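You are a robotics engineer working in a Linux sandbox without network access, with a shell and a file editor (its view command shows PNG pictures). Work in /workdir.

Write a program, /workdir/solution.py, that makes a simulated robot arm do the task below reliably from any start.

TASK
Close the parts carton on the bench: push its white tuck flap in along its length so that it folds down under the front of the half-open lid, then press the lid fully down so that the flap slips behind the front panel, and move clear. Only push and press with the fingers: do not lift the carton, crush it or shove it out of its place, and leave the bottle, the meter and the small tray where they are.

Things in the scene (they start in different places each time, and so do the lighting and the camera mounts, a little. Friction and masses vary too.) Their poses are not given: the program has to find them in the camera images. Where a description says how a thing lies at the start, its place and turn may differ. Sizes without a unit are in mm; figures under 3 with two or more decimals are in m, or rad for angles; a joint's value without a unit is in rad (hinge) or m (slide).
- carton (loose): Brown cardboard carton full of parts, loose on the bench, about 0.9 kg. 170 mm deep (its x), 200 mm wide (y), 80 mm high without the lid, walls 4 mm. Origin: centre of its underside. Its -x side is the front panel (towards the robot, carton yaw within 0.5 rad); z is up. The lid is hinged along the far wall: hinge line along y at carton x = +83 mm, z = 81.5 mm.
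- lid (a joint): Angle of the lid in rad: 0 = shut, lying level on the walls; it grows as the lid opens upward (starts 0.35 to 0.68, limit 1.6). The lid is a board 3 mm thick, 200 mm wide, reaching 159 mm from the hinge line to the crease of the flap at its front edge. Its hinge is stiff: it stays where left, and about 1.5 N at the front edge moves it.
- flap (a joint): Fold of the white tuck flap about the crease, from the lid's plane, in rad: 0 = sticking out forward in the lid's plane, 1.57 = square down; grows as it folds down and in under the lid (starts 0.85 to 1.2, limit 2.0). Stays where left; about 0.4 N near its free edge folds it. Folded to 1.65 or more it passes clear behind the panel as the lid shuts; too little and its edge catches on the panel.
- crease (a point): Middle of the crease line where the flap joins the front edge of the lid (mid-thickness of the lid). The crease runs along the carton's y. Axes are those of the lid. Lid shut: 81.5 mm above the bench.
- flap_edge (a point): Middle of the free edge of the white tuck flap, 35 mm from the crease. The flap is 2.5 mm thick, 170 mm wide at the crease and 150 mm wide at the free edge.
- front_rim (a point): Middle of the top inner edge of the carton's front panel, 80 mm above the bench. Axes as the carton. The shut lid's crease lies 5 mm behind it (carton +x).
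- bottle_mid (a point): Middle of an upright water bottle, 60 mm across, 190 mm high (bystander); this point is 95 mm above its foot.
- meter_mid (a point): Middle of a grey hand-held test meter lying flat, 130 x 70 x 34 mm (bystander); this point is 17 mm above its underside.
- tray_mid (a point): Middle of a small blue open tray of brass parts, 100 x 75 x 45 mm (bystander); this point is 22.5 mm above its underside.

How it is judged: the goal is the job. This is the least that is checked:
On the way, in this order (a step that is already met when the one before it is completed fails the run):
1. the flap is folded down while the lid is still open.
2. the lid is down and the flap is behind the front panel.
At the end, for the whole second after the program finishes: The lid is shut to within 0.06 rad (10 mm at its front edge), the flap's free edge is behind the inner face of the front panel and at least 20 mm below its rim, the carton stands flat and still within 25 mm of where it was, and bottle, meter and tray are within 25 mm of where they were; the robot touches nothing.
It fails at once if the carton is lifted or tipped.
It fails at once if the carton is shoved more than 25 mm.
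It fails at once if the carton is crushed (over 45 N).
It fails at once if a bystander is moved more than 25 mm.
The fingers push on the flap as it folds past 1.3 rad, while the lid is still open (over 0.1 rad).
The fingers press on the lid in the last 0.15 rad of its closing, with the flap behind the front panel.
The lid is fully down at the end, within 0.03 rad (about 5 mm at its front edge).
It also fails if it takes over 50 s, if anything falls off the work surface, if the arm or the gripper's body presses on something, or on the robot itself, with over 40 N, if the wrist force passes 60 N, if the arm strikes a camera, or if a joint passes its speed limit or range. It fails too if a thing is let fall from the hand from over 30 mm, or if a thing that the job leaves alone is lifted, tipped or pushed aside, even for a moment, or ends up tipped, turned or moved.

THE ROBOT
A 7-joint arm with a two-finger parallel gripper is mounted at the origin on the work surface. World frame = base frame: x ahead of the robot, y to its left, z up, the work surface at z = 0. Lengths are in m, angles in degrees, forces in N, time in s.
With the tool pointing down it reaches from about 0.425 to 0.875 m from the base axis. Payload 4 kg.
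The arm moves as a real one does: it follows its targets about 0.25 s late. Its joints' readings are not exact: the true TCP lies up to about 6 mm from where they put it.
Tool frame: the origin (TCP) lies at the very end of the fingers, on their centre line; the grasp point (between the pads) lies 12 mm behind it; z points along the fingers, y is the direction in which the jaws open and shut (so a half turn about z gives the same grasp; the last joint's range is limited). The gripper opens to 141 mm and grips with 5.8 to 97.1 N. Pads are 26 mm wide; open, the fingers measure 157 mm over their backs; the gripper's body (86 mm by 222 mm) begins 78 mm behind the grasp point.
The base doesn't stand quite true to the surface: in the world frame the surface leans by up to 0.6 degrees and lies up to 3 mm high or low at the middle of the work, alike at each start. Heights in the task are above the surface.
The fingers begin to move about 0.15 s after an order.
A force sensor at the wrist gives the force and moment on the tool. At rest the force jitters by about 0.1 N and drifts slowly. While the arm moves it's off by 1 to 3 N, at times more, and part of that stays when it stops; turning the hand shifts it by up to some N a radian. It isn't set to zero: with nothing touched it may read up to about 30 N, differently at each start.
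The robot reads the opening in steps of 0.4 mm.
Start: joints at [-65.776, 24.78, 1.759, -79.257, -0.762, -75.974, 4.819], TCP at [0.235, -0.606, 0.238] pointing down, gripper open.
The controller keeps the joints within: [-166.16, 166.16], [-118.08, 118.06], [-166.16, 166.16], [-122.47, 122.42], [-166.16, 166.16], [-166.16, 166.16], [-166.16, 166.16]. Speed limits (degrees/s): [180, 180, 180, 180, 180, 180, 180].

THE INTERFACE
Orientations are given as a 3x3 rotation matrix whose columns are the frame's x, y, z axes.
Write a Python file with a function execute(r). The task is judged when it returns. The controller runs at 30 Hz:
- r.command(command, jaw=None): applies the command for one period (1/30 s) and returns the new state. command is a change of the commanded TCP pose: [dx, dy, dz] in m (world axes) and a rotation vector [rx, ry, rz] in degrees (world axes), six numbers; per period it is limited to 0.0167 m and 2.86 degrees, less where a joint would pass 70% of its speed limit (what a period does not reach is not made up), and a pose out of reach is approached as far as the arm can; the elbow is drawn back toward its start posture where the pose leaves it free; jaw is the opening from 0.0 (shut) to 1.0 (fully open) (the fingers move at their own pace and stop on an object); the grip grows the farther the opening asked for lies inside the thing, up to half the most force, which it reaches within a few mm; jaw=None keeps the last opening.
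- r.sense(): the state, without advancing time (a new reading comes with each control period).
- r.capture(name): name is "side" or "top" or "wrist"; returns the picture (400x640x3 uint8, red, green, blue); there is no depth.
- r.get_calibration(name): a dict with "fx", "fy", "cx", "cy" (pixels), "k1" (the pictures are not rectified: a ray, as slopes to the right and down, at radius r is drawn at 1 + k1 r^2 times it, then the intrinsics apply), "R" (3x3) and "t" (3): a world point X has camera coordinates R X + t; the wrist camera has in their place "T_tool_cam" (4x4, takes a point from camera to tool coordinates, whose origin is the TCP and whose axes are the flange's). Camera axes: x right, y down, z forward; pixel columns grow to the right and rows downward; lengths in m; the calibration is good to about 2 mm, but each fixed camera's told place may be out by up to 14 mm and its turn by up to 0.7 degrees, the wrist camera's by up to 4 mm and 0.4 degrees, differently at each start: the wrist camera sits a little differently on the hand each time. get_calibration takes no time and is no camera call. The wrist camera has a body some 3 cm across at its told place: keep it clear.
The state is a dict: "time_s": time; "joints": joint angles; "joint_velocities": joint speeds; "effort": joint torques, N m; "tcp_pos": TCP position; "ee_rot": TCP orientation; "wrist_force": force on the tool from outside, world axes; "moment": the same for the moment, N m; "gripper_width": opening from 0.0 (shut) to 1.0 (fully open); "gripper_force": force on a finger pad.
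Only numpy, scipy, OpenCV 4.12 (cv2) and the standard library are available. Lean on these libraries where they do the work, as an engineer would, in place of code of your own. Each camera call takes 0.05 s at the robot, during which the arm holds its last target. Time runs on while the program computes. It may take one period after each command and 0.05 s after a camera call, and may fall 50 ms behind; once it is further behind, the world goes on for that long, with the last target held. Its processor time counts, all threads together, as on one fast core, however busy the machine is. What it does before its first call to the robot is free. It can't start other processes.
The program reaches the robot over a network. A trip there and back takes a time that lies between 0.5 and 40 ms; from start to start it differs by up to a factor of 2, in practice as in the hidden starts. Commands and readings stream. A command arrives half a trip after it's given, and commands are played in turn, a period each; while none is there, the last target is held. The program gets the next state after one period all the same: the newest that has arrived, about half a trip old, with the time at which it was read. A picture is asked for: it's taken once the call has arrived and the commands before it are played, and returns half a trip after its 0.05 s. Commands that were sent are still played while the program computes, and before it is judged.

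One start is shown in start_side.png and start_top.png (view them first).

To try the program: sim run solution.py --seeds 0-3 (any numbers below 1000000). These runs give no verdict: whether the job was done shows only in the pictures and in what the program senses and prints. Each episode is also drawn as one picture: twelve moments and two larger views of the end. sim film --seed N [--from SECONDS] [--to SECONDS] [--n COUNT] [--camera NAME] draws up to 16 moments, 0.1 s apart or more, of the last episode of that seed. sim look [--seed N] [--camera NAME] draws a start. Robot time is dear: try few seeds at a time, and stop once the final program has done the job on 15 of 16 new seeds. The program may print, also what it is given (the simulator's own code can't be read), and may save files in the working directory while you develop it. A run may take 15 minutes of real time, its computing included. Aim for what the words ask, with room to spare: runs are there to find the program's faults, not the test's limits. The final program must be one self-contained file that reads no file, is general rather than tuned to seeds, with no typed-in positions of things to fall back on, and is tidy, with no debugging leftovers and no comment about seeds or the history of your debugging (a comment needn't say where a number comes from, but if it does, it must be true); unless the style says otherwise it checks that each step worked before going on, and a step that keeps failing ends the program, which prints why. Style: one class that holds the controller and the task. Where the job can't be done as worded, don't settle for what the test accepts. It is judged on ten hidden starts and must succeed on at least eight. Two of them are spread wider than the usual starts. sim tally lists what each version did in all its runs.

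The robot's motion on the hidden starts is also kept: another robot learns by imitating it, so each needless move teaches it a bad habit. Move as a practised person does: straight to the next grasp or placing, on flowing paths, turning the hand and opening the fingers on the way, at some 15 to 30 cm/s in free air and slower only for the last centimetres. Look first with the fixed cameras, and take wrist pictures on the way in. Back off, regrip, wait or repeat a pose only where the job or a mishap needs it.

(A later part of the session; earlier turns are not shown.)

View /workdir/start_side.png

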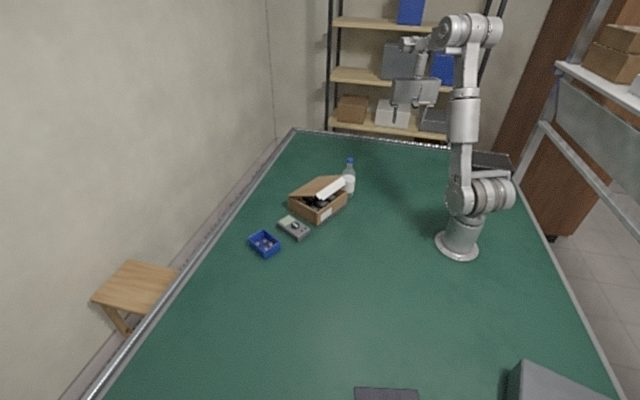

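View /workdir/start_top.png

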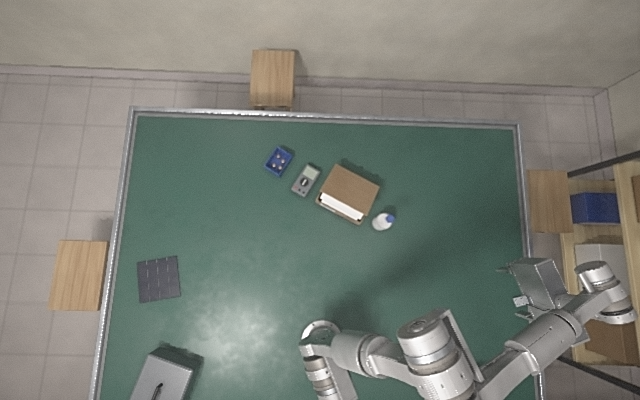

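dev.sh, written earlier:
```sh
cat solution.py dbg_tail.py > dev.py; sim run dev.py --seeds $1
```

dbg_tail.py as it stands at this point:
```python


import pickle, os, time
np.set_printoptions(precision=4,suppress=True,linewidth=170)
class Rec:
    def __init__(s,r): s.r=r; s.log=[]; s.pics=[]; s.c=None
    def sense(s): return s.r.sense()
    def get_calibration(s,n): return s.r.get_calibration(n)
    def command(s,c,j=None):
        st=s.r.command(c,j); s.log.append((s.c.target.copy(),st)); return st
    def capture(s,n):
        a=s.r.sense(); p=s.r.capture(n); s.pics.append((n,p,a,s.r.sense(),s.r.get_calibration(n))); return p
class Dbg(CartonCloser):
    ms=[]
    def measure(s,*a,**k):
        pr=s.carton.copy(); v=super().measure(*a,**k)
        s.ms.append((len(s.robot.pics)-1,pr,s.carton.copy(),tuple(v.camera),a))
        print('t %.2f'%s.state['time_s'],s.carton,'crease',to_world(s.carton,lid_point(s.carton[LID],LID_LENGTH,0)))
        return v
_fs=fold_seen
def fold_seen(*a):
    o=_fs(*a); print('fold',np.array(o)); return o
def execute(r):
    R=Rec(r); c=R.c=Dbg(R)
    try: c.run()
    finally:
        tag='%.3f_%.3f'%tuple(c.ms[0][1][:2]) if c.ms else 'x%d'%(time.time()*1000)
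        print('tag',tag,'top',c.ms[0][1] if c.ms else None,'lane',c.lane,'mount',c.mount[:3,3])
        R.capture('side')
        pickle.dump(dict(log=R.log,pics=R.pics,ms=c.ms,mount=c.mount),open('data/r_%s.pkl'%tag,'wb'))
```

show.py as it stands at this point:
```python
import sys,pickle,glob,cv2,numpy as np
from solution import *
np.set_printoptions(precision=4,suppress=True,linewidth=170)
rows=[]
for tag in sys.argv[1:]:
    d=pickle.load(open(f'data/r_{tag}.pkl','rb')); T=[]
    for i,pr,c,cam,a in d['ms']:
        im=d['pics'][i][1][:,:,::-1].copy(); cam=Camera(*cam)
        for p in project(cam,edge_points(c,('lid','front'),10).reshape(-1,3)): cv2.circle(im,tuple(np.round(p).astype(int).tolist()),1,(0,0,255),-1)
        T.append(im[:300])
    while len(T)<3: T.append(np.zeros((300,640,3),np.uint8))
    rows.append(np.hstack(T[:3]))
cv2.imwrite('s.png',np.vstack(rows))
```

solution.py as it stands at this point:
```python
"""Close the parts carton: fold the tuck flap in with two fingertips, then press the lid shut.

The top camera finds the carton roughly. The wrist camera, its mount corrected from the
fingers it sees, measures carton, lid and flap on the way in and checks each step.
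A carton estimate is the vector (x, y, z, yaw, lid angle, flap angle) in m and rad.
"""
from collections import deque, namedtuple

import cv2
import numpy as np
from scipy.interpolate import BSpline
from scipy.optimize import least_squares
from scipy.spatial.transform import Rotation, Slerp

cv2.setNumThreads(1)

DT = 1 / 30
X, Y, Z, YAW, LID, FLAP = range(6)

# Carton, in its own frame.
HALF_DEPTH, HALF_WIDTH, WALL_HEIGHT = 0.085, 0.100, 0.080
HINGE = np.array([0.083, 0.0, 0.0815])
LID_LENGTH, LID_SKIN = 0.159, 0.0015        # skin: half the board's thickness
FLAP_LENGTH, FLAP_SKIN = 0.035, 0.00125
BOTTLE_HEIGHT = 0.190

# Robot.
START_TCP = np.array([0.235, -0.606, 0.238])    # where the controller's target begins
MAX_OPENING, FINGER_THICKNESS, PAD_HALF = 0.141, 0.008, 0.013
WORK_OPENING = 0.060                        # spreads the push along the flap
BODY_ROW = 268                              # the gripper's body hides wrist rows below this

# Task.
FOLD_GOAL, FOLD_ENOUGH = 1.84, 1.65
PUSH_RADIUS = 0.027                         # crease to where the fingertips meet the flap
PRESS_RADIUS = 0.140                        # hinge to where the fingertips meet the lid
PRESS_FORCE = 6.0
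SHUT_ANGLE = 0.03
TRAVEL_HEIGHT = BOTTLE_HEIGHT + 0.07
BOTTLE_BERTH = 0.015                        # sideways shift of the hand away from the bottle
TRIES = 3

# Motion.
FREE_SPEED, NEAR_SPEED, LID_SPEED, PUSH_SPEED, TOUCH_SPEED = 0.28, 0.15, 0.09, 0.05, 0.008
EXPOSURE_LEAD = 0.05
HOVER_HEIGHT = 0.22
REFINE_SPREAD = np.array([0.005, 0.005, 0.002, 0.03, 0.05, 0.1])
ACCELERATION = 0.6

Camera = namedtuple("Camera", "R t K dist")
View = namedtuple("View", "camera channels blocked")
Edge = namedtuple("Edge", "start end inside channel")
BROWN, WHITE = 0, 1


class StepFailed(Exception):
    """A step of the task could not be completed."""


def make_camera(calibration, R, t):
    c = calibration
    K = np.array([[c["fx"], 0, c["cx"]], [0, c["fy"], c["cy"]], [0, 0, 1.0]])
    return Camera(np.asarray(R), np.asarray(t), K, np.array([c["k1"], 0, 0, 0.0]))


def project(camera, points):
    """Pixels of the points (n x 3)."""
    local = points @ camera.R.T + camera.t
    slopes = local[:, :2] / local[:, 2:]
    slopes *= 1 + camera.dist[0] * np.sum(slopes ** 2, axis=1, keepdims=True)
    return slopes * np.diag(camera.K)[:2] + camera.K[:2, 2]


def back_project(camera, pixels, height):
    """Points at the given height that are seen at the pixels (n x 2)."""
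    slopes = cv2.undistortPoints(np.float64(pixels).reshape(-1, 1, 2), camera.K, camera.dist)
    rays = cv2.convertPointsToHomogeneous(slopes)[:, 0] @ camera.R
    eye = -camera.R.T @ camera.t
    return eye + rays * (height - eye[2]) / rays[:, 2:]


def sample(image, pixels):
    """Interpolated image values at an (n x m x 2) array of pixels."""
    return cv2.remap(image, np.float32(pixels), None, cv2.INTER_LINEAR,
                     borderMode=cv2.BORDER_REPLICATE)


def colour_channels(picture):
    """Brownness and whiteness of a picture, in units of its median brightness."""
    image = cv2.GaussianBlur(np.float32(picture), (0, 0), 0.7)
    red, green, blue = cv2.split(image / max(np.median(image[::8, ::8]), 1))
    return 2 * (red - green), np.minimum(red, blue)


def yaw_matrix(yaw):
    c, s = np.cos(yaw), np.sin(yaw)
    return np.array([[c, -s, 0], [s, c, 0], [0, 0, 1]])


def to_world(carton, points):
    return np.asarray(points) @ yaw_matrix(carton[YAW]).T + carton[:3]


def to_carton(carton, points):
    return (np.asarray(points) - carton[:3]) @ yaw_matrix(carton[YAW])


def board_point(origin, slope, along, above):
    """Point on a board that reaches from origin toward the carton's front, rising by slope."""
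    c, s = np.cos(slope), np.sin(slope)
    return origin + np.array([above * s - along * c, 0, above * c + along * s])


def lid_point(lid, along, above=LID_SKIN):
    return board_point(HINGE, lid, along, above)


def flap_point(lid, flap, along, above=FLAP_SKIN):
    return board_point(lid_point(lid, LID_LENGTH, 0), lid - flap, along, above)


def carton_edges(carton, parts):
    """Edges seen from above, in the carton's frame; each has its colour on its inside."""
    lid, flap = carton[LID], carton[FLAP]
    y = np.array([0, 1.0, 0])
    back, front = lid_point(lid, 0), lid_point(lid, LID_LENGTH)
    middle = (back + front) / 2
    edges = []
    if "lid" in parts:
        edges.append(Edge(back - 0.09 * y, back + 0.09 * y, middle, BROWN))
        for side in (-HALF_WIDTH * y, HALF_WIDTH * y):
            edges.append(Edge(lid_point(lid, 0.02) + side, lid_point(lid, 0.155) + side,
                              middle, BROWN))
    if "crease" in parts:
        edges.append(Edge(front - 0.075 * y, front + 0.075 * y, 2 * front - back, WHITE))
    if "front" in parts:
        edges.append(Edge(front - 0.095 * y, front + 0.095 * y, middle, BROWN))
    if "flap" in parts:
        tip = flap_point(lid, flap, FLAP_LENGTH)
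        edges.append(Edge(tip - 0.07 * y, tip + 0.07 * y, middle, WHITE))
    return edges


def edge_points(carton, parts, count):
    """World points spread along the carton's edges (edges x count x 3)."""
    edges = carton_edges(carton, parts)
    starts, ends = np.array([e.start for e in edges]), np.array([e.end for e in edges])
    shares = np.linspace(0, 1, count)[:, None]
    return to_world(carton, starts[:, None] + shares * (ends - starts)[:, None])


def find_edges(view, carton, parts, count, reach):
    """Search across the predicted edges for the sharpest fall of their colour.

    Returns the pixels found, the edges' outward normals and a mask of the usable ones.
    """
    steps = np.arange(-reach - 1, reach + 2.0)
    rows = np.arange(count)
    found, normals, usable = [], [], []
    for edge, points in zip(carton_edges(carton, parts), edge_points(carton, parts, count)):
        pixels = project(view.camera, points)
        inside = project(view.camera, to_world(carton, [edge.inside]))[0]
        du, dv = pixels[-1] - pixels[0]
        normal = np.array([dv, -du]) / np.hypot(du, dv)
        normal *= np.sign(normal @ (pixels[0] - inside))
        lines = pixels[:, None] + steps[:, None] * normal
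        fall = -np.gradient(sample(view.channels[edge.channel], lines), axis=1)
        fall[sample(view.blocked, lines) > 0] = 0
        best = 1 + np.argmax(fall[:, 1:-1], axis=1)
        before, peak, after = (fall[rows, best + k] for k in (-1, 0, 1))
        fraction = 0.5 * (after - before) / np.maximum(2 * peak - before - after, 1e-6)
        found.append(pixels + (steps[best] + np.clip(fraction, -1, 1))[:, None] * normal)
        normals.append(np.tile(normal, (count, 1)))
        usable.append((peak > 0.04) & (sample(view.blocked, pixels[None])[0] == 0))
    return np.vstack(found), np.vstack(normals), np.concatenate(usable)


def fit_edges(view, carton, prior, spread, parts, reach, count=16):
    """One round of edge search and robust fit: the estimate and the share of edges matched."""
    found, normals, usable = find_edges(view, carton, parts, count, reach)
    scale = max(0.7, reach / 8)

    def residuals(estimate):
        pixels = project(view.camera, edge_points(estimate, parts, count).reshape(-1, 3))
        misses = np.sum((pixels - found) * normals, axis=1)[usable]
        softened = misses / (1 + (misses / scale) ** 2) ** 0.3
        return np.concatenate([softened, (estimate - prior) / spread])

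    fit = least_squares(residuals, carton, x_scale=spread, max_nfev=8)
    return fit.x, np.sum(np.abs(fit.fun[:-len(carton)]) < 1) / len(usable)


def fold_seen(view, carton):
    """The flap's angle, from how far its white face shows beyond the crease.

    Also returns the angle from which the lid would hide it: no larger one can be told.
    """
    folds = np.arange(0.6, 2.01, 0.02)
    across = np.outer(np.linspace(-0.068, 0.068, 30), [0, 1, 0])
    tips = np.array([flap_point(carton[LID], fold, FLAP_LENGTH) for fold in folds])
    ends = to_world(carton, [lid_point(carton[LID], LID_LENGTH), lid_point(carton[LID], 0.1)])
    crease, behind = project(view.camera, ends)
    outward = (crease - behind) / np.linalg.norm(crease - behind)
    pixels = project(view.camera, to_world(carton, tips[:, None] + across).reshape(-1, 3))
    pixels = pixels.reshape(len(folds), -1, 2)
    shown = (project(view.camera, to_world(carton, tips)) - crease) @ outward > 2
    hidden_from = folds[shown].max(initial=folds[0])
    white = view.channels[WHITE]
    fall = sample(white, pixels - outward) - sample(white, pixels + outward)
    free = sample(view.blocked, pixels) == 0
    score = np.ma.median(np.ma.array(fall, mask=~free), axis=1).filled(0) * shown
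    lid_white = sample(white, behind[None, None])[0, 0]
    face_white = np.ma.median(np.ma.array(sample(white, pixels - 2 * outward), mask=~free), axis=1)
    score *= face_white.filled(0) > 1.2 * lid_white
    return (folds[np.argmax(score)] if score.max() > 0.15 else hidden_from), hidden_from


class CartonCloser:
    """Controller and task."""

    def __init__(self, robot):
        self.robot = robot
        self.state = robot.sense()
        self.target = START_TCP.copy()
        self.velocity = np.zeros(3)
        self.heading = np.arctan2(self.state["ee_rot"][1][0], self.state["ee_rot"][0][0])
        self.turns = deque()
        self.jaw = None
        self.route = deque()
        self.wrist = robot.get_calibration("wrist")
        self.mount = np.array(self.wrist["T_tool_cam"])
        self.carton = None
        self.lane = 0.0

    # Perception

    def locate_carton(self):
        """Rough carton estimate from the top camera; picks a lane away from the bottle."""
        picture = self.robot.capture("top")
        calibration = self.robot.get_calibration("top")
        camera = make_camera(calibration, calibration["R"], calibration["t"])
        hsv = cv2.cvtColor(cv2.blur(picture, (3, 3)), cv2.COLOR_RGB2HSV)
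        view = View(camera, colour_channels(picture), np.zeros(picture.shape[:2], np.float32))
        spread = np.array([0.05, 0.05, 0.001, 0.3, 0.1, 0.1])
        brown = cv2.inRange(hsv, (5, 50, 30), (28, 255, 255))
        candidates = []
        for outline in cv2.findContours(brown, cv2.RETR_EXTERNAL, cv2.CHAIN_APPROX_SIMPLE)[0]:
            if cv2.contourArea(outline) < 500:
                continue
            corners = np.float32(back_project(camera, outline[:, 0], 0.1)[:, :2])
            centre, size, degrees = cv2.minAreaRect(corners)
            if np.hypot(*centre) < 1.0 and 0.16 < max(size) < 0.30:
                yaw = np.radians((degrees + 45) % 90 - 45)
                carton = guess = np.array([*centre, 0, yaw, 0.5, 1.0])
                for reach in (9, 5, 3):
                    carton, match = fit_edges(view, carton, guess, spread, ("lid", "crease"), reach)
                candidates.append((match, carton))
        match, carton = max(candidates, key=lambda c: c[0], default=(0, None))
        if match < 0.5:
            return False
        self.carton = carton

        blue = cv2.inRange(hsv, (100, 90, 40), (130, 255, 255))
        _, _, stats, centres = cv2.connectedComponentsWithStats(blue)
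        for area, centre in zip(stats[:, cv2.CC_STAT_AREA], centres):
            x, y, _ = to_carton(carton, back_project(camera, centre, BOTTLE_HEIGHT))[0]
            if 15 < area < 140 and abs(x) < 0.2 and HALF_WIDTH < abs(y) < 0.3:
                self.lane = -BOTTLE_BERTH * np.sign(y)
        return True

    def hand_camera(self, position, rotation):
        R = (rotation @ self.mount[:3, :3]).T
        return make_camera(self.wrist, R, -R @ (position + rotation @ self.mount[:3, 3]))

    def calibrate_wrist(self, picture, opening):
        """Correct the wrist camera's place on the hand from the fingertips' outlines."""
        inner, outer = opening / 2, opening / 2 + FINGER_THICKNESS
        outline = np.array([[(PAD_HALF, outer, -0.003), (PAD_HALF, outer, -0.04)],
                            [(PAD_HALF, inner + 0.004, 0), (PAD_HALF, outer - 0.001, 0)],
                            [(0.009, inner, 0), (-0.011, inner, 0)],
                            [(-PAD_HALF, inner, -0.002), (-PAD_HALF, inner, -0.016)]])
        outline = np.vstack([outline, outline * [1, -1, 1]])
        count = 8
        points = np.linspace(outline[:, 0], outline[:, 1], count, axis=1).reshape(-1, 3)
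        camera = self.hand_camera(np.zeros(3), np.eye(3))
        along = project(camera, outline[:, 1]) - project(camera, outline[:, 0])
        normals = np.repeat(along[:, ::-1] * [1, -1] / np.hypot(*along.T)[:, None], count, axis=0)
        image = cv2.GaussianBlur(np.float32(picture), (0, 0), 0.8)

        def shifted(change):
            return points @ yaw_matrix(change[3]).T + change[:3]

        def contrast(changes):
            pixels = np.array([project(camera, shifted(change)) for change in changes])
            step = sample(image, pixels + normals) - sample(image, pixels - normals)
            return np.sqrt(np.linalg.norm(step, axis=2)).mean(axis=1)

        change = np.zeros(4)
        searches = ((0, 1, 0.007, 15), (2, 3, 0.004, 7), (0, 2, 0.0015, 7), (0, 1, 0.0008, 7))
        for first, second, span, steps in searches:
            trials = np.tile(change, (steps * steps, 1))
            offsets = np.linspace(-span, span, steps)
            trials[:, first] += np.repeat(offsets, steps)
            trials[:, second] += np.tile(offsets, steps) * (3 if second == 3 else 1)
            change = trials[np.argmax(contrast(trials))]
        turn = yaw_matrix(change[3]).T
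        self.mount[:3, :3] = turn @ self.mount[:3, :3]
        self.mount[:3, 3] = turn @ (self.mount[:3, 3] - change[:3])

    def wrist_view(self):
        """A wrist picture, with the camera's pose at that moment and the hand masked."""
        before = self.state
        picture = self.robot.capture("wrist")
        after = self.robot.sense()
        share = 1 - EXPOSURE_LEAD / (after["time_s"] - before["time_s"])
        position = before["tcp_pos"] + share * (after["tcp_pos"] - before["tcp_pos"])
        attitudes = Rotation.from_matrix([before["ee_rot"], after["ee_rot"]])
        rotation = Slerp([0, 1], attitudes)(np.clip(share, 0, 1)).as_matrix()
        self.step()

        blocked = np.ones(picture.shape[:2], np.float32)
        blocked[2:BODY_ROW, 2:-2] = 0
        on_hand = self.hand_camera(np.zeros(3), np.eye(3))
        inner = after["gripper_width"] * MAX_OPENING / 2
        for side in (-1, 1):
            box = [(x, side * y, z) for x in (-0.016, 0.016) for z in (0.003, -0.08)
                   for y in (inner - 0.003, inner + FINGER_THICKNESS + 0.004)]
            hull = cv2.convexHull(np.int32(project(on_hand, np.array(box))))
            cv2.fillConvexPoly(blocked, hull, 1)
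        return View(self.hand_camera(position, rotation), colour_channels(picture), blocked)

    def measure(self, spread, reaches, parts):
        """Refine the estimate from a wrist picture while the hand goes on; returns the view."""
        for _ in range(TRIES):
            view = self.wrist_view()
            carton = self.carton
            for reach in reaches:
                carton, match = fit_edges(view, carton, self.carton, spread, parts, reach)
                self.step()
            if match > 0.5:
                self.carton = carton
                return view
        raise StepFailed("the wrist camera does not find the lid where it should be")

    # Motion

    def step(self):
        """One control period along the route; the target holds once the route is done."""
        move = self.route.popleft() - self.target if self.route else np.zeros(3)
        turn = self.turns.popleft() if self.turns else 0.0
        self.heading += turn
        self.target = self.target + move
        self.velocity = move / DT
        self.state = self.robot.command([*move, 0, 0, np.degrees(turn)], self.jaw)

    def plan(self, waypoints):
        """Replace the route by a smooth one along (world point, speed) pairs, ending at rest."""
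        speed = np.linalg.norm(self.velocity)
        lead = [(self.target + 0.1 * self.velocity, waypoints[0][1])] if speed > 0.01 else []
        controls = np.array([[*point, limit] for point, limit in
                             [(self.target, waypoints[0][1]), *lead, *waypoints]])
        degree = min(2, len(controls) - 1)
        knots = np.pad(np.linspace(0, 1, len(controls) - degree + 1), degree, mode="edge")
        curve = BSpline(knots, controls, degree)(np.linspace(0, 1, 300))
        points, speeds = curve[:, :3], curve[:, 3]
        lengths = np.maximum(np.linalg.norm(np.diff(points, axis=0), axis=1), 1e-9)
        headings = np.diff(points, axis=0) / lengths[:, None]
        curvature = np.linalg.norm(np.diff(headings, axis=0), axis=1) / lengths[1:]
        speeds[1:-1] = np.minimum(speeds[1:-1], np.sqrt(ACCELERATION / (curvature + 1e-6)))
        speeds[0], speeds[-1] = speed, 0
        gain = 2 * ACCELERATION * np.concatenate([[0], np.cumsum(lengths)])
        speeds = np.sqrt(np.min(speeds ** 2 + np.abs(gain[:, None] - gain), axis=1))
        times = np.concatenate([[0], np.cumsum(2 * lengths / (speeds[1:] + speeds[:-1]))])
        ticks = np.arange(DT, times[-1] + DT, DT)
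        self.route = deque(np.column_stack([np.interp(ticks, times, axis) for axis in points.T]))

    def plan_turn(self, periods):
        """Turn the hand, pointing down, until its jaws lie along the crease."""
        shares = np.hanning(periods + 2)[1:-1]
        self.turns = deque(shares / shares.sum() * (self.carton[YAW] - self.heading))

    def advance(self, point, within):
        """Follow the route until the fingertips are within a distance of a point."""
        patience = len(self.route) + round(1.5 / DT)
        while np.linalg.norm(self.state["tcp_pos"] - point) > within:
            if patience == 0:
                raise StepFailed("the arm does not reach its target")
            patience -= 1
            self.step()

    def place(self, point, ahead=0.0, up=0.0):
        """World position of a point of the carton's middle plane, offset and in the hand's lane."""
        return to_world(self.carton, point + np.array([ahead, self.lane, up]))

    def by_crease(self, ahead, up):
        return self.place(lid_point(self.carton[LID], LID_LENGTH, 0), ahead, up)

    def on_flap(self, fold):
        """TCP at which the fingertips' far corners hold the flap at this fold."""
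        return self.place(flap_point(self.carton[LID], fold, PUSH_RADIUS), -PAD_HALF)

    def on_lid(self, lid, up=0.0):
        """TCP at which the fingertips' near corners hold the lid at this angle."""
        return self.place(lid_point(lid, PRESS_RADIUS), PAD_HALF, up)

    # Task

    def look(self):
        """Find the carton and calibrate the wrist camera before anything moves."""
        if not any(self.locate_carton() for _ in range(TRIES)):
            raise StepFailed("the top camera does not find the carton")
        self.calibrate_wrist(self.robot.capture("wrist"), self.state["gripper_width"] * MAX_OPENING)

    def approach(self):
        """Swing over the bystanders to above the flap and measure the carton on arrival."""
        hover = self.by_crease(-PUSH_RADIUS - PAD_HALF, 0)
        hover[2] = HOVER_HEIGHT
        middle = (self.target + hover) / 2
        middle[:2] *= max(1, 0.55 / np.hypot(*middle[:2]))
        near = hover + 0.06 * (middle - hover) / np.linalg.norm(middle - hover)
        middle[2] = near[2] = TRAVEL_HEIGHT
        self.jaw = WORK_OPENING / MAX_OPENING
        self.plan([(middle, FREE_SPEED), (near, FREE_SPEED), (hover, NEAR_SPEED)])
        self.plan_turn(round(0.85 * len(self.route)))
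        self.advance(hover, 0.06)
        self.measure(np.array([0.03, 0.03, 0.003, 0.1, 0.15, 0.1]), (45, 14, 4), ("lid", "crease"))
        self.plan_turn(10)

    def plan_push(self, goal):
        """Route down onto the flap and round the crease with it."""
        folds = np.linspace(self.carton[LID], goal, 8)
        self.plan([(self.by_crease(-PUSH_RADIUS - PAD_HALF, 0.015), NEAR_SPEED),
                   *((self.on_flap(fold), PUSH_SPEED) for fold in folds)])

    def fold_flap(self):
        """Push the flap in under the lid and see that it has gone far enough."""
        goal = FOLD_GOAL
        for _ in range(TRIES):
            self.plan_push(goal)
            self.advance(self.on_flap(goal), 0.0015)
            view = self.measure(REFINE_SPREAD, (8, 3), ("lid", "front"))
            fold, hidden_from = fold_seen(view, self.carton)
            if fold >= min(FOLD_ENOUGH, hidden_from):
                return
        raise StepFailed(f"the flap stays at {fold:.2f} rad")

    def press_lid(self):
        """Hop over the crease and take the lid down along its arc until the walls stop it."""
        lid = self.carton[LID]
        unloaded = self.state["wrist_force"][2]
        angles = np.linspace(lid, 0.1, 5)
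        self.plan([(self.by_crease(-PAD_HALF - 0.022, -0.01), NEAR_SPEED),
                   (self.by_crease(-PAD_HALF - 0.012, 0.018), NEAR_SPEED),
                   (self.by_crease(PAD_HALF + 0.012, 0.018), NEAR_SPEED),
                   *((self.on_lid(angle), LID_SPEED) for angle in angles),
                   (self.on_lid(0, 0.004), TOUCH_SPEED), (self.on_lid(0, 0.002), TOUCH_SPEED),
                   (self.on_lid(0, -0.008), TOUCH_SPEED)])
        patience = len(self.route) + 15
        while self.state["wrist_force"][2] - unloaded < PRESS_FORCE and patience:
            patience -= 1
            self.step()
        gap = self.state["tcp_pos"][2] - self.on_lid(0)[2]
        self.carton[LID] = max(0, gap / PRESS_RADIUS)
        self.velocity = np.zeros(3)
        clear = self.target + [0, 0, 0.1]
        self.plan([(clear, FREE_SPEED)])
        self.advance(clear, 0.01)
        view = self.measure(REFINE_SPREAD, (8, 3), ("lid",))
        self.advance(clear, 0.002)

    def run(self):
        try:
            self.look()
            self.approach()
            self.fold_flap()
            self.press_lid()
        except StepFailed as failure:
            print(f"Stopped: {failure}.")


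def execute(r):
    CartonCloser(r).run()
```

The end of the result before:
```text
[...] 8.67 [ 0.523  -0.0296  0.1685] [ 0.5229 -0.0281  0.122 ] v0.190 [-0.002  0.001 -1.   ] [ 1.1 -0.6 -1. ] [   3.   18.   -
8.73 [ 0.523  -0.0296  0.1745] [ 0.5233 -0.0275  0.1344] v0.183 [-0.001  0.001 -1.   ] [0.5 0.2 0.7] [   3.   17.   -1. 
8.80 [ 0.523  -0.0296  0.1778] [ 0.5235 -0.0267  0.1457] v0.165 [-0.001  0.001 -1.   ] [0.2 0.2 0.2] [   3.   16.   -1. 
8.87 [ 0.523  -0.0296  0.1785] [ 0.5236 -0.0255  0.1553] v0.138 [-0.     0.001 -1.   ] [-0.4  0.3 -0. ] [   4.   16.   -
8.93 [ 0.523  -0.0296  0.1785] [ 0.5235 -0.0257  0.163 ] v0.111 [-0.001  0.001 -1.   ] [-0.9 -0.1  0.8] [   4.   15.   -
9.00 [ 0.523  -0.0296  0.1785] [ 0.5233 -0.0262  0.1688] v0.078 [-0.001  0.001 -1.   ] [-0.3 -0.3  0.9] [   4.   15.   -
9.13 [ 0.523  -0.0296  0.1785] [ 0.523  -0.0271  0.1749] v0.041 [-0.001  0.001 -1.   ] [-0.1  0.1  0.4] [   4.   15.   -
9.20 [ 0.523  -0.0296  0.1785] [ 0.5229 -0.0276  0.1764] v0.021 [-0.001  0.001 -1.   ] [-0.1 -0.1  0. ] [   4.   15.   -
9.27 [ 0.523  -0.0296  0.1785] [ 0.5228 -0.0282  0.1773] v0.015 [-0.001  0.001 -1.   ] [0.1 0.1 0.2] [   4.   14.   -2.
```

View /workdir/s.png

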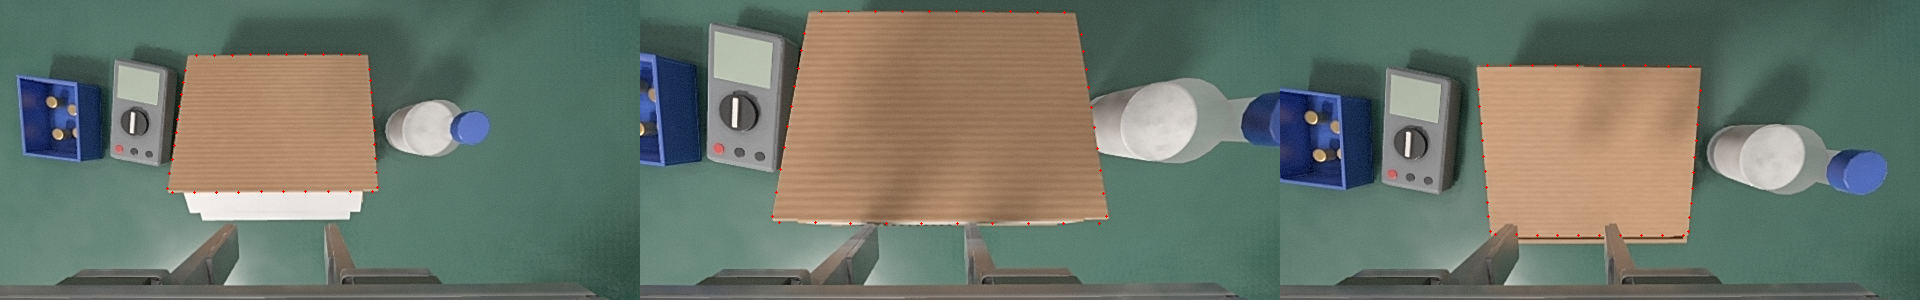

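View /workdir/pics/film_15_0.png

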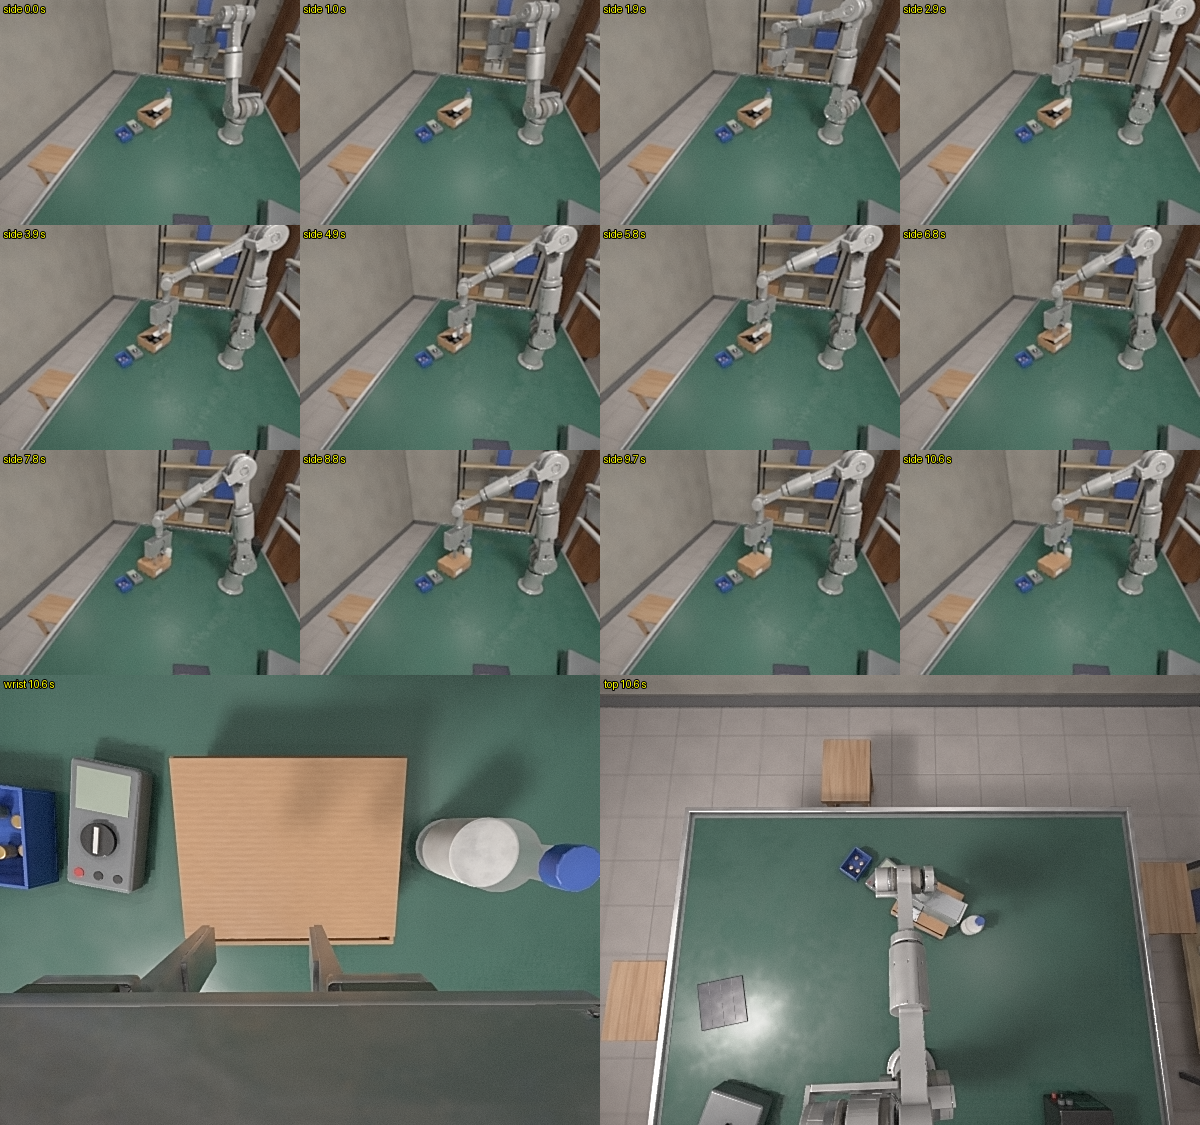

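```bash
cd /workdir; cat > solution.py <<'E'
"""Close the parts carton: fold the tuck flap in with two fingertips, then press the lid shut.

The top camera finds the carton roughly. The wrist camera, its mount corrected from the
fingers it sees, measures the carton on the way in and checks each step.
A carton estimate is the vector (x, y, z, yaw, lid angle), in m and rad.
"""
from collections import deque, namedtuple

import cv2
import numpy as np
from scipy.interpolate import BSpline
from scipy.optimize import least_squares
from scipy.spatial.transform import Rotation, Slerp

cv2.setNumThreads(1)

# Carton, in its own frame. A skin is half a board's thickness.
HALF_WIDTH, WALL_HEIGHT = 0.100, 0.080
HINGE = np.array([0.083, 0.0, 0.0815])
LID_LENGTH, LID_SKIN = 0.159, 0.0015
FLAP_LENGTH, FLAP_SKIN = 0.035, 0.00125

# Robot.
DT = 1 / 30
START_TCP = np.array([0.235, -0.606, 0.238])    # where the controller's target begins
MAX_OPENING, FINGER_THICKNESS, PAD_HALF = 0.141, 0.008, 0.013
CAMERA_TIME = 0.05                              # a picture is this much older than its return
BODY_ROW = 268                                  # the gripper's body hides the wrist rows below

# Task.
WORK_OPENING = 0.060                            # spreads the push along the flap
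PUSH_RADIUS = 0.027                             # crease to where the fingertips meet the flap
PRESS_RADIUS = 0.140                            # hinge to where the fingertips meet the lid
FOLD_GOAL, FOLD_ENOUGH, FOLD_DEEPEST = 1.86, 1.65, 2.1
PRESS_FORCE = 8.0
SHUT_ANGLE = 0.025
CAUGHT_ANGLE = 0.16                             # a lid stopped above this rests on its flap
TRIES = 3

# Motion. The hand travels above the bottle and hovers above the highest lid.
TRAVEL_HEIGHT, HOVER_HEIGHT, SWING_RADIUS = 0.26, 0.22, 0.55
FREE_SPEED, NEAR_SPEED, LID_SPEED, PUSH_SPEED, TOUCH_SPEED = 0.28, 0.16, 0.09, 0.06, 0.013
ACCELERATION = 0.6

# How far a fit expects each entry of the estimate to be out.
YAW, LID = 3, 4
TOP_SPREAD = np.array([0.05, 0.05, 0.001, 0.3, 0.1])
ARRIVAL_SPREAD = np.array([0.03, 0.03, 0.003, 0.1, 0.15])
CLOSE_SPREAD = np.array([0.005, 0.005, 0.002, 0.03, 0.05])

Camera = namedtuple("Camera", "R t K dist")
View = namedtuple("View", "camera channels blocked")
Edge = namedtuple("Edge", "start end inside channel")
BROWN, WHITE = 0, 1


class StepFailed(Exception):
    """A step of the task could not be completed."""


# Cameras and pictures

def make_camera(calibration, R, t):
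    c = calibration
    K = np.array([[c["fx"], 0, c["cx"]], [0, c["fy"], c["cy"]], [0, 0, 1.0]])
    return Camera(np.asarray(R), np.asarray(t), K, np.array([c["k1"], 0, 0, 0.0]))


def project(camera, points):
    """Pixels of an array of points (... x 3)."""
    local = points @ camera.R.T + camera.t
    slopes = local[..., :2] / local[..., 2:]
    slopes *= 1 + camera.dist[0] * np.sum(slopes ** 2, axis=-1, keepdims=True)
    return slopes * np.diag(camera.K)[:2] + camera.K[:2, 2]


def back_project(camera, pixels, height):
    """Points at the given height that are seen at the pixels (n x 2)."""
    slopes = cv2.undistortPoints(np.float64(pixels).reshape(-1, 1, 2), camera.K, camera.dist)
    rays = cv2.convertPointsToHomogeneous(slopes)[:, 0] @ camera.R
    eye = -camera.R.T @ camera.t
    return eye + rays * (height - eye[2]) / rays[:, 2:]


def sample(image, pixels):
    """Interpolated image values at an array of pixels (n x m x 2)."""
    return cv2.remap(image, np.float32(pixels), None, cv2.INTER_LINEAR,
                     borderMode=cv2.BORDER_REPLICATE)


def colour_channels(picture):
    """Brownness and whiteness of a picture, in units of its median brightness."""
    image = cv2.GaussianBlur(np.float32(picture), (0, 0), 0.7)
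    red, green, blue = cv2.split(image / max(np.median(image[::8, ::8]), 1))
    return 2 * (red - green), np.minimum(red, blue)


# Carton model

def yaw_matrix(yaw):
    c, s = np.cos(yaw), np.sin(yaw)
    return np.array([[c, -s, 0], [s, c, 0], [0, 0, 1]])


def to_world(carton, points):
    return np.asarray(points) @ yaw_matrix(carton[YAW]).T + carton[:3]


def board_point(origin, slope, along, above):
    """Point on a board that reaches from origin toward the carton's front, rising by slope."""
    c, s = np.cos(slope), np.sin(slope)
    return origin + np.array([above * s - along * c, 0, above * c + along * s])


def lid_point(lid, along, above=LID_SKIN):
    return board_point(HINGE, lid, along, above)


def flap_point(lid, fold, along):
    return board_point(lid_point(lid, LID_LENGTH, 0), lid - fold, along, FLAP_SKIN)


def lid_edges(lid, flap_out):
    """The lid's outline in the carton's frame; each edge has its colour on its inside.

    While the flap sticks out, the front edge is found as the start of its white.
    """
    y = np.array([0, 1.0, 0])
    back, front = lid_point(lid, 0), lid_point(lid, LID_LENGTH)
    middle = (back + front) / 2
    edges = [Edge(back - 0.09 * y, back + 0.09 * y, middle, BROWN)]
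    for side in (-HALF_WIDTH * y, HALF_WIDTH * y):
        edges.append(Edge(lid_point(lid, 0.02) + side, lid_point(lid, 0.155) + side, middle, BROWN))
    if flap_out:
        return edges + [Edge(front - 0.075 * y, front + 0.075 * y, 2 * front - back, WHITE)]
    return edges + [Edge(front - 0.095 * y, front + 0.095 * y, middle, BROWN)]


def edge_points(carton, flap_out):
    """World points spread along the lid's edges (edges x points x 3)."""
    edges = lid_edges(carton[LID], flap_out)
    starts, ends = np.array([e.start for e in edges]), np.array([e.end for e in edges])
    return to_world(carton, np.linspace(starts, ends, 16, axis=1))


# Fitting the model to a picture

def find_edges(view, carton, flap_out, reach):
    """Search within reach (pixels) across the predicted edges for the sharpest fall of colour.

    Returns the pixels found, the edges' outward normals and a mask of the usable ones.
    """
    steps = np.arange(-reach - 1, reach + 2.0)
    predicted = project(view.camera, edge_points(carton, flap_out))
    rows = np.arange(predicted.shape[1])
    found, normals, usable = [], [], []
    for edge, pixels in zip(lid_edges(carton[LID], flap_out), predicted):
        du, dv = pixels[-1] - pixels[0]
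        normal = np.array([dv, -du]) / np.hypot(du, dv)
        normal *= np.sign(normal @ (pixels[0] - project(view.camera, to_world(carton, edge.inside))))
        lines = pixels[:, None] + steps[:, None] * normal
        fall = -np.gradient(sample(view.channels[edge.channel], lines), axis=1)
        fall[sample(view.blocked, lines) > 0] = 0
        best = 1 + np.argmax(fall[:, 1:-1], axis=1)
        before, peak, after = (fall[rows, best + k] for k in (-1, 0, 1))
        fraction = 0.5 * (after - before) / np.maximum(2 * peak - before - after, 1e-6)
        found.append(pixels + (steps[best] + np.clip(fraction, -1, 1))[:, None] * normal)
        normals.append([normal])
        usable.append((peak > 0.04) & (sample(view.blocked, pixels[None])[0] == 0))
    return np.array(found), np.array(normals), np.array(usable)


def fit_edges(view, carton, prior, spread, flap_out, reach):
    """One round of edge search and robust fit: the estimate and the share of points matched."""
    found, normals, usable = find_edges(view, carton, flap_out, reach)
    scale = max(0.7, reach / 8)

    def residuals(estimate):
        pixels = project(view.camera, edge_points(estimate, flap_out))
        misses = np.sum((pixels - found) * normals, axis=2)[usable]
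        softened = misses / (1 + (misses / scale) ** 2) ** 0.3
        return np.concatenate([softened, (estimate - prior) / spread])

    fit = least_squares(residuals, carton, x_scale=spread, max_nfev=8)
    return fit.x, np.sum(np.abs(fit.fun[:-len(carton)]) < 1) / usable.size


def fold_seen(view, carton):
    """The flap's angle, from how far its white shows beyond the crease; None if the lid hides it."""
    lid = carton[LID]
    crease, behind = project(view.camera, to_world(carton, [lid_point(lid, LID_LENGTH),
                                                            lid_point(lid, 0.14)]))
    outward = (crease - behind) / np.linalg.norm(crease - behind)
    folds = np.arange(2.0, 0.6, -0.02)
    tips = np.array([flap_point(lid, fold, FLAP_LENGTH) for fold in folds])
    shown = (project(view.camera, to_world(carton, tips)) - crease) @ outward > 3
    if not shown.any():
        return None
    across = np.outer(np.linspace(-0.068, 0.068, 30), [0, 1, 0])
    pixels = project(view.camera, to_world(carton, tips[shown, None] + across))
    blocked = sample(view.blocked, pixels) > 0

    def profile(channel, offset):
        values = sample(view.channels[channel], pixels + offset * outward)
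        return np.ma.median(np.ma.array(values, mask=blocked), axis=1).filled(0)

    lid_brown, lid_white = (np.median(cv2.getRectSubPix(channel, (31, 5), tuple(behind)))
                            for channel in view.channels)
    white = (profile(WHITE, -1) > lid_white) & (profile(BROWN, -1) < 0.6 * lid_brown)
    white_from_crease = np.cumsum(white) > 0.7 * np.arange(1, len(white) + 1)
    fall = (profile(WHITE, -1) - profile(WHITE, 1)) * white_from_crease
    return folds[shown][np.argmax(fall)] if fall.max() > 0.15 else None


class CartonCloser:
    """Controller and task."""

    def __init__(self, robot):
        self.robot = robot
        self.state = robot.sense()
        self.target = START_TCP.copy()
        self.velocity = np.zeros(3)
        self.heading = np.arctan2(self.state["ee_rot"][1][0], self.state["ee_rot"][0][0])
        self.jaw = None
        self.route = deque()
        self.turns = deque()
        self.wrist = robot.get_calibration("wrist")
        self.mount = np.array(self.wrist["T_tool_cam"])
        self.carton = None

    # Perception

    def locate_carton(self):
        """Estimate the carton roughly from the top camera; tells whether it was found."""
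        picture = self.robot.capture("top")
        calibration = self.robot.get_calibration("top")
        camera = make_camera(calibration, calibration["R"], calibration["t"])
        view = View(camera, colour_channels(picture), np.zeros(picture.shape[:2], np.float32))
        hsv = cv2.cvtColor(cv2.blur(picture, (3, 3)), cv2.COLOR_RGB2HSV)
        brown = cv2.inRange(hsv, (4, 45, 25), (30, 255, 255))
        best_match = 0.4
        for outline in cv2.findContours(brown, cv2.RETR_LIST, cv2.CHAIN_APPROX_SIMPLE)[0]:
            if cv2.contourArea(outline) < 500:
                continue
            corners = np.float32(back_project(camera, outline[:, 0], 0.1)[:, :2])
            centre, size, degrees = cv2.minAreaRect(corners)
            if np.hypot(*centre) > 1.0 or not 0.16 < max(size) < 0.32:
                continue
            carton = guess = np.array([*centre, 0, np.radians((degrees + 45) % 90 - 45), 0.5])
            for reach in (9, 5, 3):
                carton, match = fit_edges(view, carton, guess, TOP_SPREAD, True, reach)
            if match > best_match:
                self.carton, best_match = carton, match
        return self.carton is not None

    def hand_camera(self, position=np.zeros(3), rotation=np.eye(3)):
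        """The wrist camera with the tool at this pose; by default, in the tool's frame."""
        R = (rotation @ self.mount[:3, :3]).T
        return make_camera(self.wrist, R, -R @ (position + rotation @ self.mount[:3, 3]))

    def calibrate_wrist(self):
        """Correct the wrist camera's place on the hand from the fingertips' outlines."""
        image = cv2.GaussianBlur(np.float32(self.robot.capture("wrist")), (0, 0), 0.8)
        inner = self.state["gripper_width"] * MAX_OPENING / 2
        outer = inner + FINGER_THICKNESS
        outline = np.array([[(PAD_HALF, outer, -0.003), (PAD_HALF, outer, -0.04)],
                            [(PAD_HALF, inner + 0.004, 0), (PAD_HALF, outer - 0.001, 0)],
                            [(0.009, inner, 0), (-0.011, inner, 0)],
                            [(-PAD_HALF, inner, -0.002), (-PAD_HALF, inner, -0.016)]])
        outline = np.vstack([outline, outline * [1, -1, 1]])
        points = np.linspace(outline[:, 0], outline[:, 1], 8, axis=1).reshape(-1, 3)
        camera = self.hand_camera()
        along = project(camera, outline[:, 1]) - project(camera, outline[:, 0])
        normals = np.repeat(along[:, ::-1] * [1, -1] / np.hypot(*along.T)[:, None], 8, axis=0)

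        # Grid searches, coarse to fine, over the fingers' apparent (x, y, z, turn about z).
        change = np.zeros(4)
        for spans, count in (((0.007, 0.007, 0, 0), 15), ((0, 0, 0.004, 0.012), 7),
                             ((0.0015, 0, 0.0015, 0), 7), ((0.0008, 0.0008, 0, 0), 7)):
            axes = [np.linspace(-span, span, count if span else 1) for span in spans]
            trials = change + np.stack(np.meshgrid(*axes), axis=-1).reshape(-1, 4)
            pixels = project(camera, np.array([to_world(trial, points) for trial in trials]))
            contrast = sample(image, pixels + normals) - sample(image, pixels - normals)
            change = trials[np.argmax(np.sqrt(np.linalg.norm(contrast, axis=2)).sum(axis=1))]
        turn = yaw_matrix(change[YAW]).T
        self.mount[:3, :3] = turn @ self.mount[:3, :3]
        self.mount[:3, 3] = turn @ (self.mount[:3, 3] - change[:3])

    def wrist_view(self):
        """A wrist picture, with the camera's pose at that moment and the hand masked."""
        before = self.state
        picture = self.robot.capture("wrist")
        after = self.robot.sense()
        self.step()
        share = 1 - CAMERA_TIME / max(after["time_s"] - before["time_s"], CAMERA_TIME)
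        position = before["tcp_pos"] + share * (after["tcp_pos"] - before["tcp_pos"])
        attitudes = Rotation.from_matrix([before["ee_rot"], after["ee_rot"]])
        rotation = Slerp([0, 1], attitudes)(share).as_matrix()

        blocked = np.ones(picture.shape[:2], np.float32)
        blocked[2:BODY_ROW, 2:-2] = 0
        inner = after["gripper_width"] * MAX_OPENING / 2
        for side in (-1, 1):
            finger = np.array([(x, side * y, z) for x in (-0.016, 0.016) for z in (0.003, -0.08)
                               for y in (inner - 0.003, inner + FINGER_THICKNESS + 0.004)])
            hull = cv2.convexHull(np.int32(project(self.hand_camera(), finger)))
            cv2.fillConvexPoly(blocked, hull, 1)
        return View(self.hand_camera(position, rotation), colour_channels(picture), blocked)

    def measure(self, spread, reaches, flap_out=False):
        """Refine the estimate from a wrist picture while the hand goes on; returns the view."""
        for _ in range(TRIES):
            view = self.wrist_view()
            carton = self.carton
            for reach in reaches:
                self.step()
                carton, match = fit_edges(view, carton, self.carton, spread, flap_out, reach)
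            if match > 0.5:
                self.carton = carton
                return view
        raise StepFailed("the wrist camera does not find the lid where it should be")

    # Motion

    def step(self):
        """One control period along the route; the target holds once the route is done."""
        move = self.route.popleft() - self.target if self.route else np.zeros(3)
        turn = self.turns.popleft() if self.turns else 0.0
        self.target = self.target + move
        self.velocity = move / DT
        self.heading += turn
        self.state = self.robot.command([*move, 0, 0, np.degrees(turn)], self.jaw)

    def plan(self, waypoints):
        """Replace the route by a smooth one along (world point, speed) pairs, ending at rest."""
        speed = np.linalg.norm(self.velocity)
        lead = [self.target, self.target + 0.1 * self.velocity] if speed > 0.01 else [self.target]
        controls = np.array([[*point, waypoints[0][1]] for point in lead]
                            + [[*point, limit] for point, limit in waypoints])
        degree = min(2, len(controls) - 1)
        knots = np.pad(np.linspace(0, 1, len(controls) - degree + 1), degree, mode="edge")
        curve = BSpline(knots, controls, degree)(np.linspace(0, 1, 300))
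        points, speeds = curve[:, :3], curve[:, 3]

        # Lower the speeds to what the acceleration allows in bends and along the path.
        lengths = np.maximum(np.linalg.norm(np.diff(points, axis=0), axis=1), 1e-9)
        directions = np.diff(points, axis=0) / lengths[:, None]
        curvature = np.linalg.norm(np.diff(directions, axis=0), axis=1) / lengths[1:]
        speeds[1:-1] = np.minimum(speeds[1:-1], np.sqrt(ACCELERATION / (curvature + 1e-6)))
        speeds[0], speeds[-1] = speed, 0
        gain = 2 * ACCELERATION * np.concatenate([[0], np.cumsum(lengths)])
        speeds = np.sqrt(np.min(speeds ** 2 + np.abs(gain[:, None] - gain), axis=1))

        times = np.concatenate([[0], np.cumsum(2 * lengths / (speeds[1:] + speeds[:-1]))])
        ticks = np.arange(DT, times[-1] + DT, DT)
        self.route = deque(np.column_stack([np.interp(ticks, times, axis) for axis in points.T]))

    def plan_turn(self, periods):
        """Turn the hand smoothly about the vertical until its fingers stand along the crease."""
        shares = np.hanning(periods + 2)[1:-1]
        self.turns = deque(shares / shares.sum() * (self.carton[YAW] - self.heading))

    def advance(self, point, within):
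        """Follow the route until the fingertips are within a distance of a point, or at rest."""
        for _ in range(len(self.route) + round(0.7 / DT)):
            if np.linalg.norm(self.state["tcp_pos"] - point) < within:
                return
            self.step()
        if np.linalg.norm(self.state["tcp_pos"] - point) > within + 0.008:
            raise StepFailed("the arm does not reach its target")

    # Places for the TCP, in the carton's middle plane

    def by_crease(self, ahead, up):
        return to_world(self.carton, lid_point(self.carton[LID], LID_LENGTH, 0) + [ahead, 0, up])

    def on_flap(self, fold):
        """The fingertips' far corners hold the flap at this fold, clear of the front rim."""
        x, y, z = flap_point(self.carton[LID], fold, PUSH_RADIUS)
        return to_world(self.carton, [x - PAD_HALF, y, max(z, WALL_HEIGHT + 0.005)])

    def on_lid(self, lid, up=0.0):
        """The fingertips' near corners hold the lid at this angle."""
        return to_world(self.carton, lid_point(lid, PRESS_RADIUS) + [PAD_HALF, 0, up])

    # Task

    def look(self):
        """Find the carton and calibrate the wrist camera."""
        if not any(self.locate_carton() for _ in range(TRIES)):
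            raise StepFailed("the top camera does not find the carton")
        self.calibrate_wrist()

    def approach(self):
        """Swing over the bystanders to above the flap, measuring the carton on the way in."""
        hover = self.by_crease(-PUSH_RADIUS - PAD_HALF, 0.035)
        hover[2] = max(hover[2], HOVER_HEIGHT)
        middle = (self.target + hover) / 2
        middle[:2] *= max(1, SWING_RADIUS / np.hypot(*middle[:2]))
        near = hover + 0.06 * (middle - hover) / np.linalg.norm(middle - hover)
        middle[2] = near[2] = TRAVEL_HEIGHT
        self.jaw = WORK_OPENING / MAX_OPENING
        self.plan([(middle, FREE_SPEED), (near, FREE_SPEED), (hover, NEAR_SPEED)])
        self.plan_turn(round(0.85 * len(self.route)))
        self.advance(hover, 0.08)
        self.measure(ARRIVAL_SPREAD, (45, 14, 4), flap_out=True)
        self.plan_turn(10)

    def fold_flap(self):
        """Push the flap down and in round its crease; see how far it went while backing off."""
        goal = FOLD_GOAL
        for _ in range(TRIES):
            folds = np.linspace(self.carton[LID], goal, 8)
            self.plan([(self.by_crease(-PUSH_RADIUS - PAD_HALF, 0.015), NEAR_SPEED),
                       *((self.on_flap(fold), PUSH_SPEED) for fold in folds)])
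            self.advance(self.on_flap(goal), 0.0025)
            self.plan([(self.on_flap(goal - 0.3), NEAR_SPEED),
                       (self.by_crease(-PAD_HALF - 0.018, 0.02), NEAR_SPEED)])
            for _ in range(4):
                self.step()
            view = self.measure(CLOSE_SPREAD, (10, 3))
            fold = fold_seen(view, self.carton)
            if fold is None or fold >= FOLD_ENOUGH:
                return
            goal = min(goal + FOLD_GOAL - fold, FOLD_DEEPEST)
        raise StepFailed(f"the flap stays at {fold:.2f} rad")

    def press_lid(self, from_front):
        """Take the lid down along its arc until it resists, then rise clear and measure it."""
        unloaded = self.state["wrist_force"][2]
        hop = (-PAD_HALF - 0.014, PAD_HALF + 0.012) if from_front else ()
        angles = np.linspace(max(self.carton[LID], 0.12), 0.09, 5)
        self.plan([*((self.by_crease(ahead, 0.018), NEAR_SPEED) for ahead in hop),
                   (self.on_lid(angles[0], 0.003), NEAR_SPEED),
                   *((self.on_lid(angle), LID_SPEED) for angle in angles[1:]),
                   *((self.on_lid(0, up), TOUCH_SPEED) for up in (0.003, 0.001, -0.009))])
        for _ in range(len(self.route) + round(0.4 / DT)):
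            self.step()
            if self.state["wrist_force"][2] - unloaded > PRESS_FORCE:
                break
        gap = self.state["tcp_pos"][2] - self.on_lid(0)[2]
        self.carton[LID] = np.arcsin(np.clip(gap / PRESS_RADIUS, 0, 1))

        clear = self.state["tcp_pos"] + [0, 0, 0.09]
        self.velocity = np.zeros(3)
        self.plan([(clear, FREE_SPEED)])
        self.advance(clear, 0.035)
        self.measure(CLOSE_SPREAD, (10, 3))

    def close_carton(self):
        """Fold and press; fold again only if the lid comes to rest on its flap."""
        for _ in range(TRIES):
            folding = self.carton[LID] > CAUGHT_ANGLE
            if folding:
                self.fold_flap()
            self.press_lid(from_front=folding)
            if self.carton[LID] < SHUT_ANGLE:
                return
        raise StepFailed(f"the lid stays open by {self.carton[LID]:.2f} rad")

    def run(self):
        try:
            self.look()
            self.approach()
            self.close_carton()
            print("The carton is shut.")
        except StepFailed as failure:
            print(f"Stopped: {failure}.")


def execute(r):
    CartonCloser(r).run()
E
python3 - <<'E'
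s=open('dbg_tail.py').read()
s=s.replace("        return v\n","        print('   match %.2f'%MATCH[-1],'fold',_fs(v,s.carton))\n        return v\n")
s=s.replace("""def fold_seen(*a):
    o=_fs(*a); print('fold',np.array(o)); return o
""","""MATCH=[]
_fe=fit_edges
def fit_edges(*a):
    o=_fe(*a); MATCH.append(o[1]); return o
""").replace("'lane',c.lane,","'topmatch %.2f'%MATCH[2],'zmin %.4f'%min(s['tcp_pos'][2] for _,s in R.log),").replace("        R.capture('side')\n","")
s=s.replace("class Dbg(CartonCloser):\n    ms=[]","class Dbg(CartonCloser):\n    ms=[]")
s=s.replace("print('   match %.2f'%MATCH[-1],'fold',_fs(v,s.carton))","print('   match %.2f'%MATCH[-1],'prior lid %.3f'%pr[LID],'fold',None if s.carton[LID]<.1 else _fs(v,s.carton))").replace("LID_LENGTH,0)))","LID_LENGTH,0)),end='')")
open('dbg_tail.py','w').write(s)
s=open('show.py').read().replace("('lid','front'),10","False"); open('show.py','w').write(s)
E
sh dev.sh 1-4
```

```text
seed 1: ran (10.21 s, 0.08 s of it while the program computed)
  peaks (forces smoothed over 0.04 s; joint_speed as a share of its limit): {'wrist_N': 18.26, 'joint_speed': 0.17}
  printed:
    t 3.68 [0.5754 0.1892 0.0015 0.443  0.4772] crease [0.5228 0.1643 0.156 ]   match 0.86 prior lid 0.456 fold 0.9999999999999991
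    t 5.58 [0.5765 0.1893 0.0021 0.4401 0.4664] crease [0.5232 0.1642 0.1551]   match 0.94 prior lid 0.477 fold None
    t 8.89 [ 0.578   0.1904  0.0019  0.4412 -0.0059] crease [0.5093 0.1579 0.0824]   match 0.83 prior lid 0.000 fold None
    The carton is shut.
    tag 0.570_0.213 top [0.5697 0.2129 0.0002 0.4515 0.4557] topmatch 0.30 zmin 0.0823 mount [ 0.0758  0.0273 -0.1956]
seed 2: ran (9.83 s)
  peaks (forces smoothed over 0.04 s; joint_speed as a share of its limit): {'wrist_N': 18.63, 'joint_speed': 0.15}
  printed:
    t 3.18 [ 0.596   0.0024  0.0008 -0.4177  0.5614] crease [0.5488 0.0233 0.167 ]   match 1.00 prior lid 0.540 fold 1.0399999999999991
    t 5.03 [ 0.5956  0.0005  0.001  -0.4151  0.5635] crease [0.5486 0.0212 0.1674]   match 0.97 prior lid 0.561 fold 1.7399999999999998
    t 8.51 [ 0.5973  0.0003  0.0016 -0.4178 -0.0049] crease [0.5278 0.0311 0.0824]   match 0.75 prior lid 0.000 fold None
    The carton is shut.
    tag 0.614_0.005 top [ 0.6142  0.0051  0.0002 -0.415   0.5403] topmatch 0.45 zmin 0.0815 mount [ 0.0768  0.0238 -0.1974]
seed 3: ran (8.63 s, 0.06 s of it while the program computed)
  peaks (forces smoothed over 0.04 s; joint_speed as a share of its limit): {'wrist_N': 18.73, 'joint_speed': 0.27}
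  printed:
    t 2.15 [ 0.5362 -0.2177  0.0003  0.0716  0.5493] crease [ 0.4837 -0.2215  0.1648]   match 1.00 prior lid 0.516 fold 1.1999999999999993
    t 3.95 [ 0.5368 -0.2176 -0.0016  0.0753  0.5527] crease [ 0.4846 -0.2215  0.1634]   match 0.92 prior lid 0.549 fold None
    t 7.32 [ 0.5386 -0.2168 -0.0028  0.0701 -0.001 ] crease [ 0.4628 -0.2221  0.0785]   match 0.75 prior lid 0.000 fold None
    The carton is shut.
    tag 0.546_-0.227 top [ 0.5457 -0.2268  0.0001  0.0894  0.5162] topmatch 0.39 zmin 0.0794 mount [ 0.0737  0.0251 -0.1941]
seed 4: ran (9.79 s, 0.05 s of it while the program computed)
  peaks (forces smoothed over 0.04 s; joint_speed as a share of its limit): {'wrist_N': 14.06, 'joint_speed': 0.13}
  printed:
    t 3.31 [ 0.687  -0.0021 -0.0005 -0.4321  0.649 ] crease [0.6474 0.0162 0.1771]   match 1.00 prior lid 0.653 fold 0.9799999999999991
    t 5.01 [ 0.6871 -0.0019 -0.0002 -0.4335  0.6473] crease [0.6473 0.0165 0.1772]   match 1.00 prior lid 0.649 fold 1.8199999999999998
    t 8.47 [ 0.6886 -0.0019 -0.0013 -0.4351 -0.0017] crease [0.6197 0.0301 0.0799]   match 0.75 prior lid 0.000 fold None
    The carton is shut.
    tag 0.679_0.003 top [ 0.679   0.0028  0.0001 -0.4315  0.6525] topmatch 0.31 zmin 0.0822 mount [ 0.0726  0.0254 -0.1983]
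seed 1 drawn, picture: /workdir/pics/film_19_1.png
seed 2 drawn, picture: /workdir/pics/film_19_2.png
seed 3 drawn, picture: /workdir/pics/film_19_3.png
seed 4 drawn, picture: /workdir/pics/film_19_4.png
4 run
```

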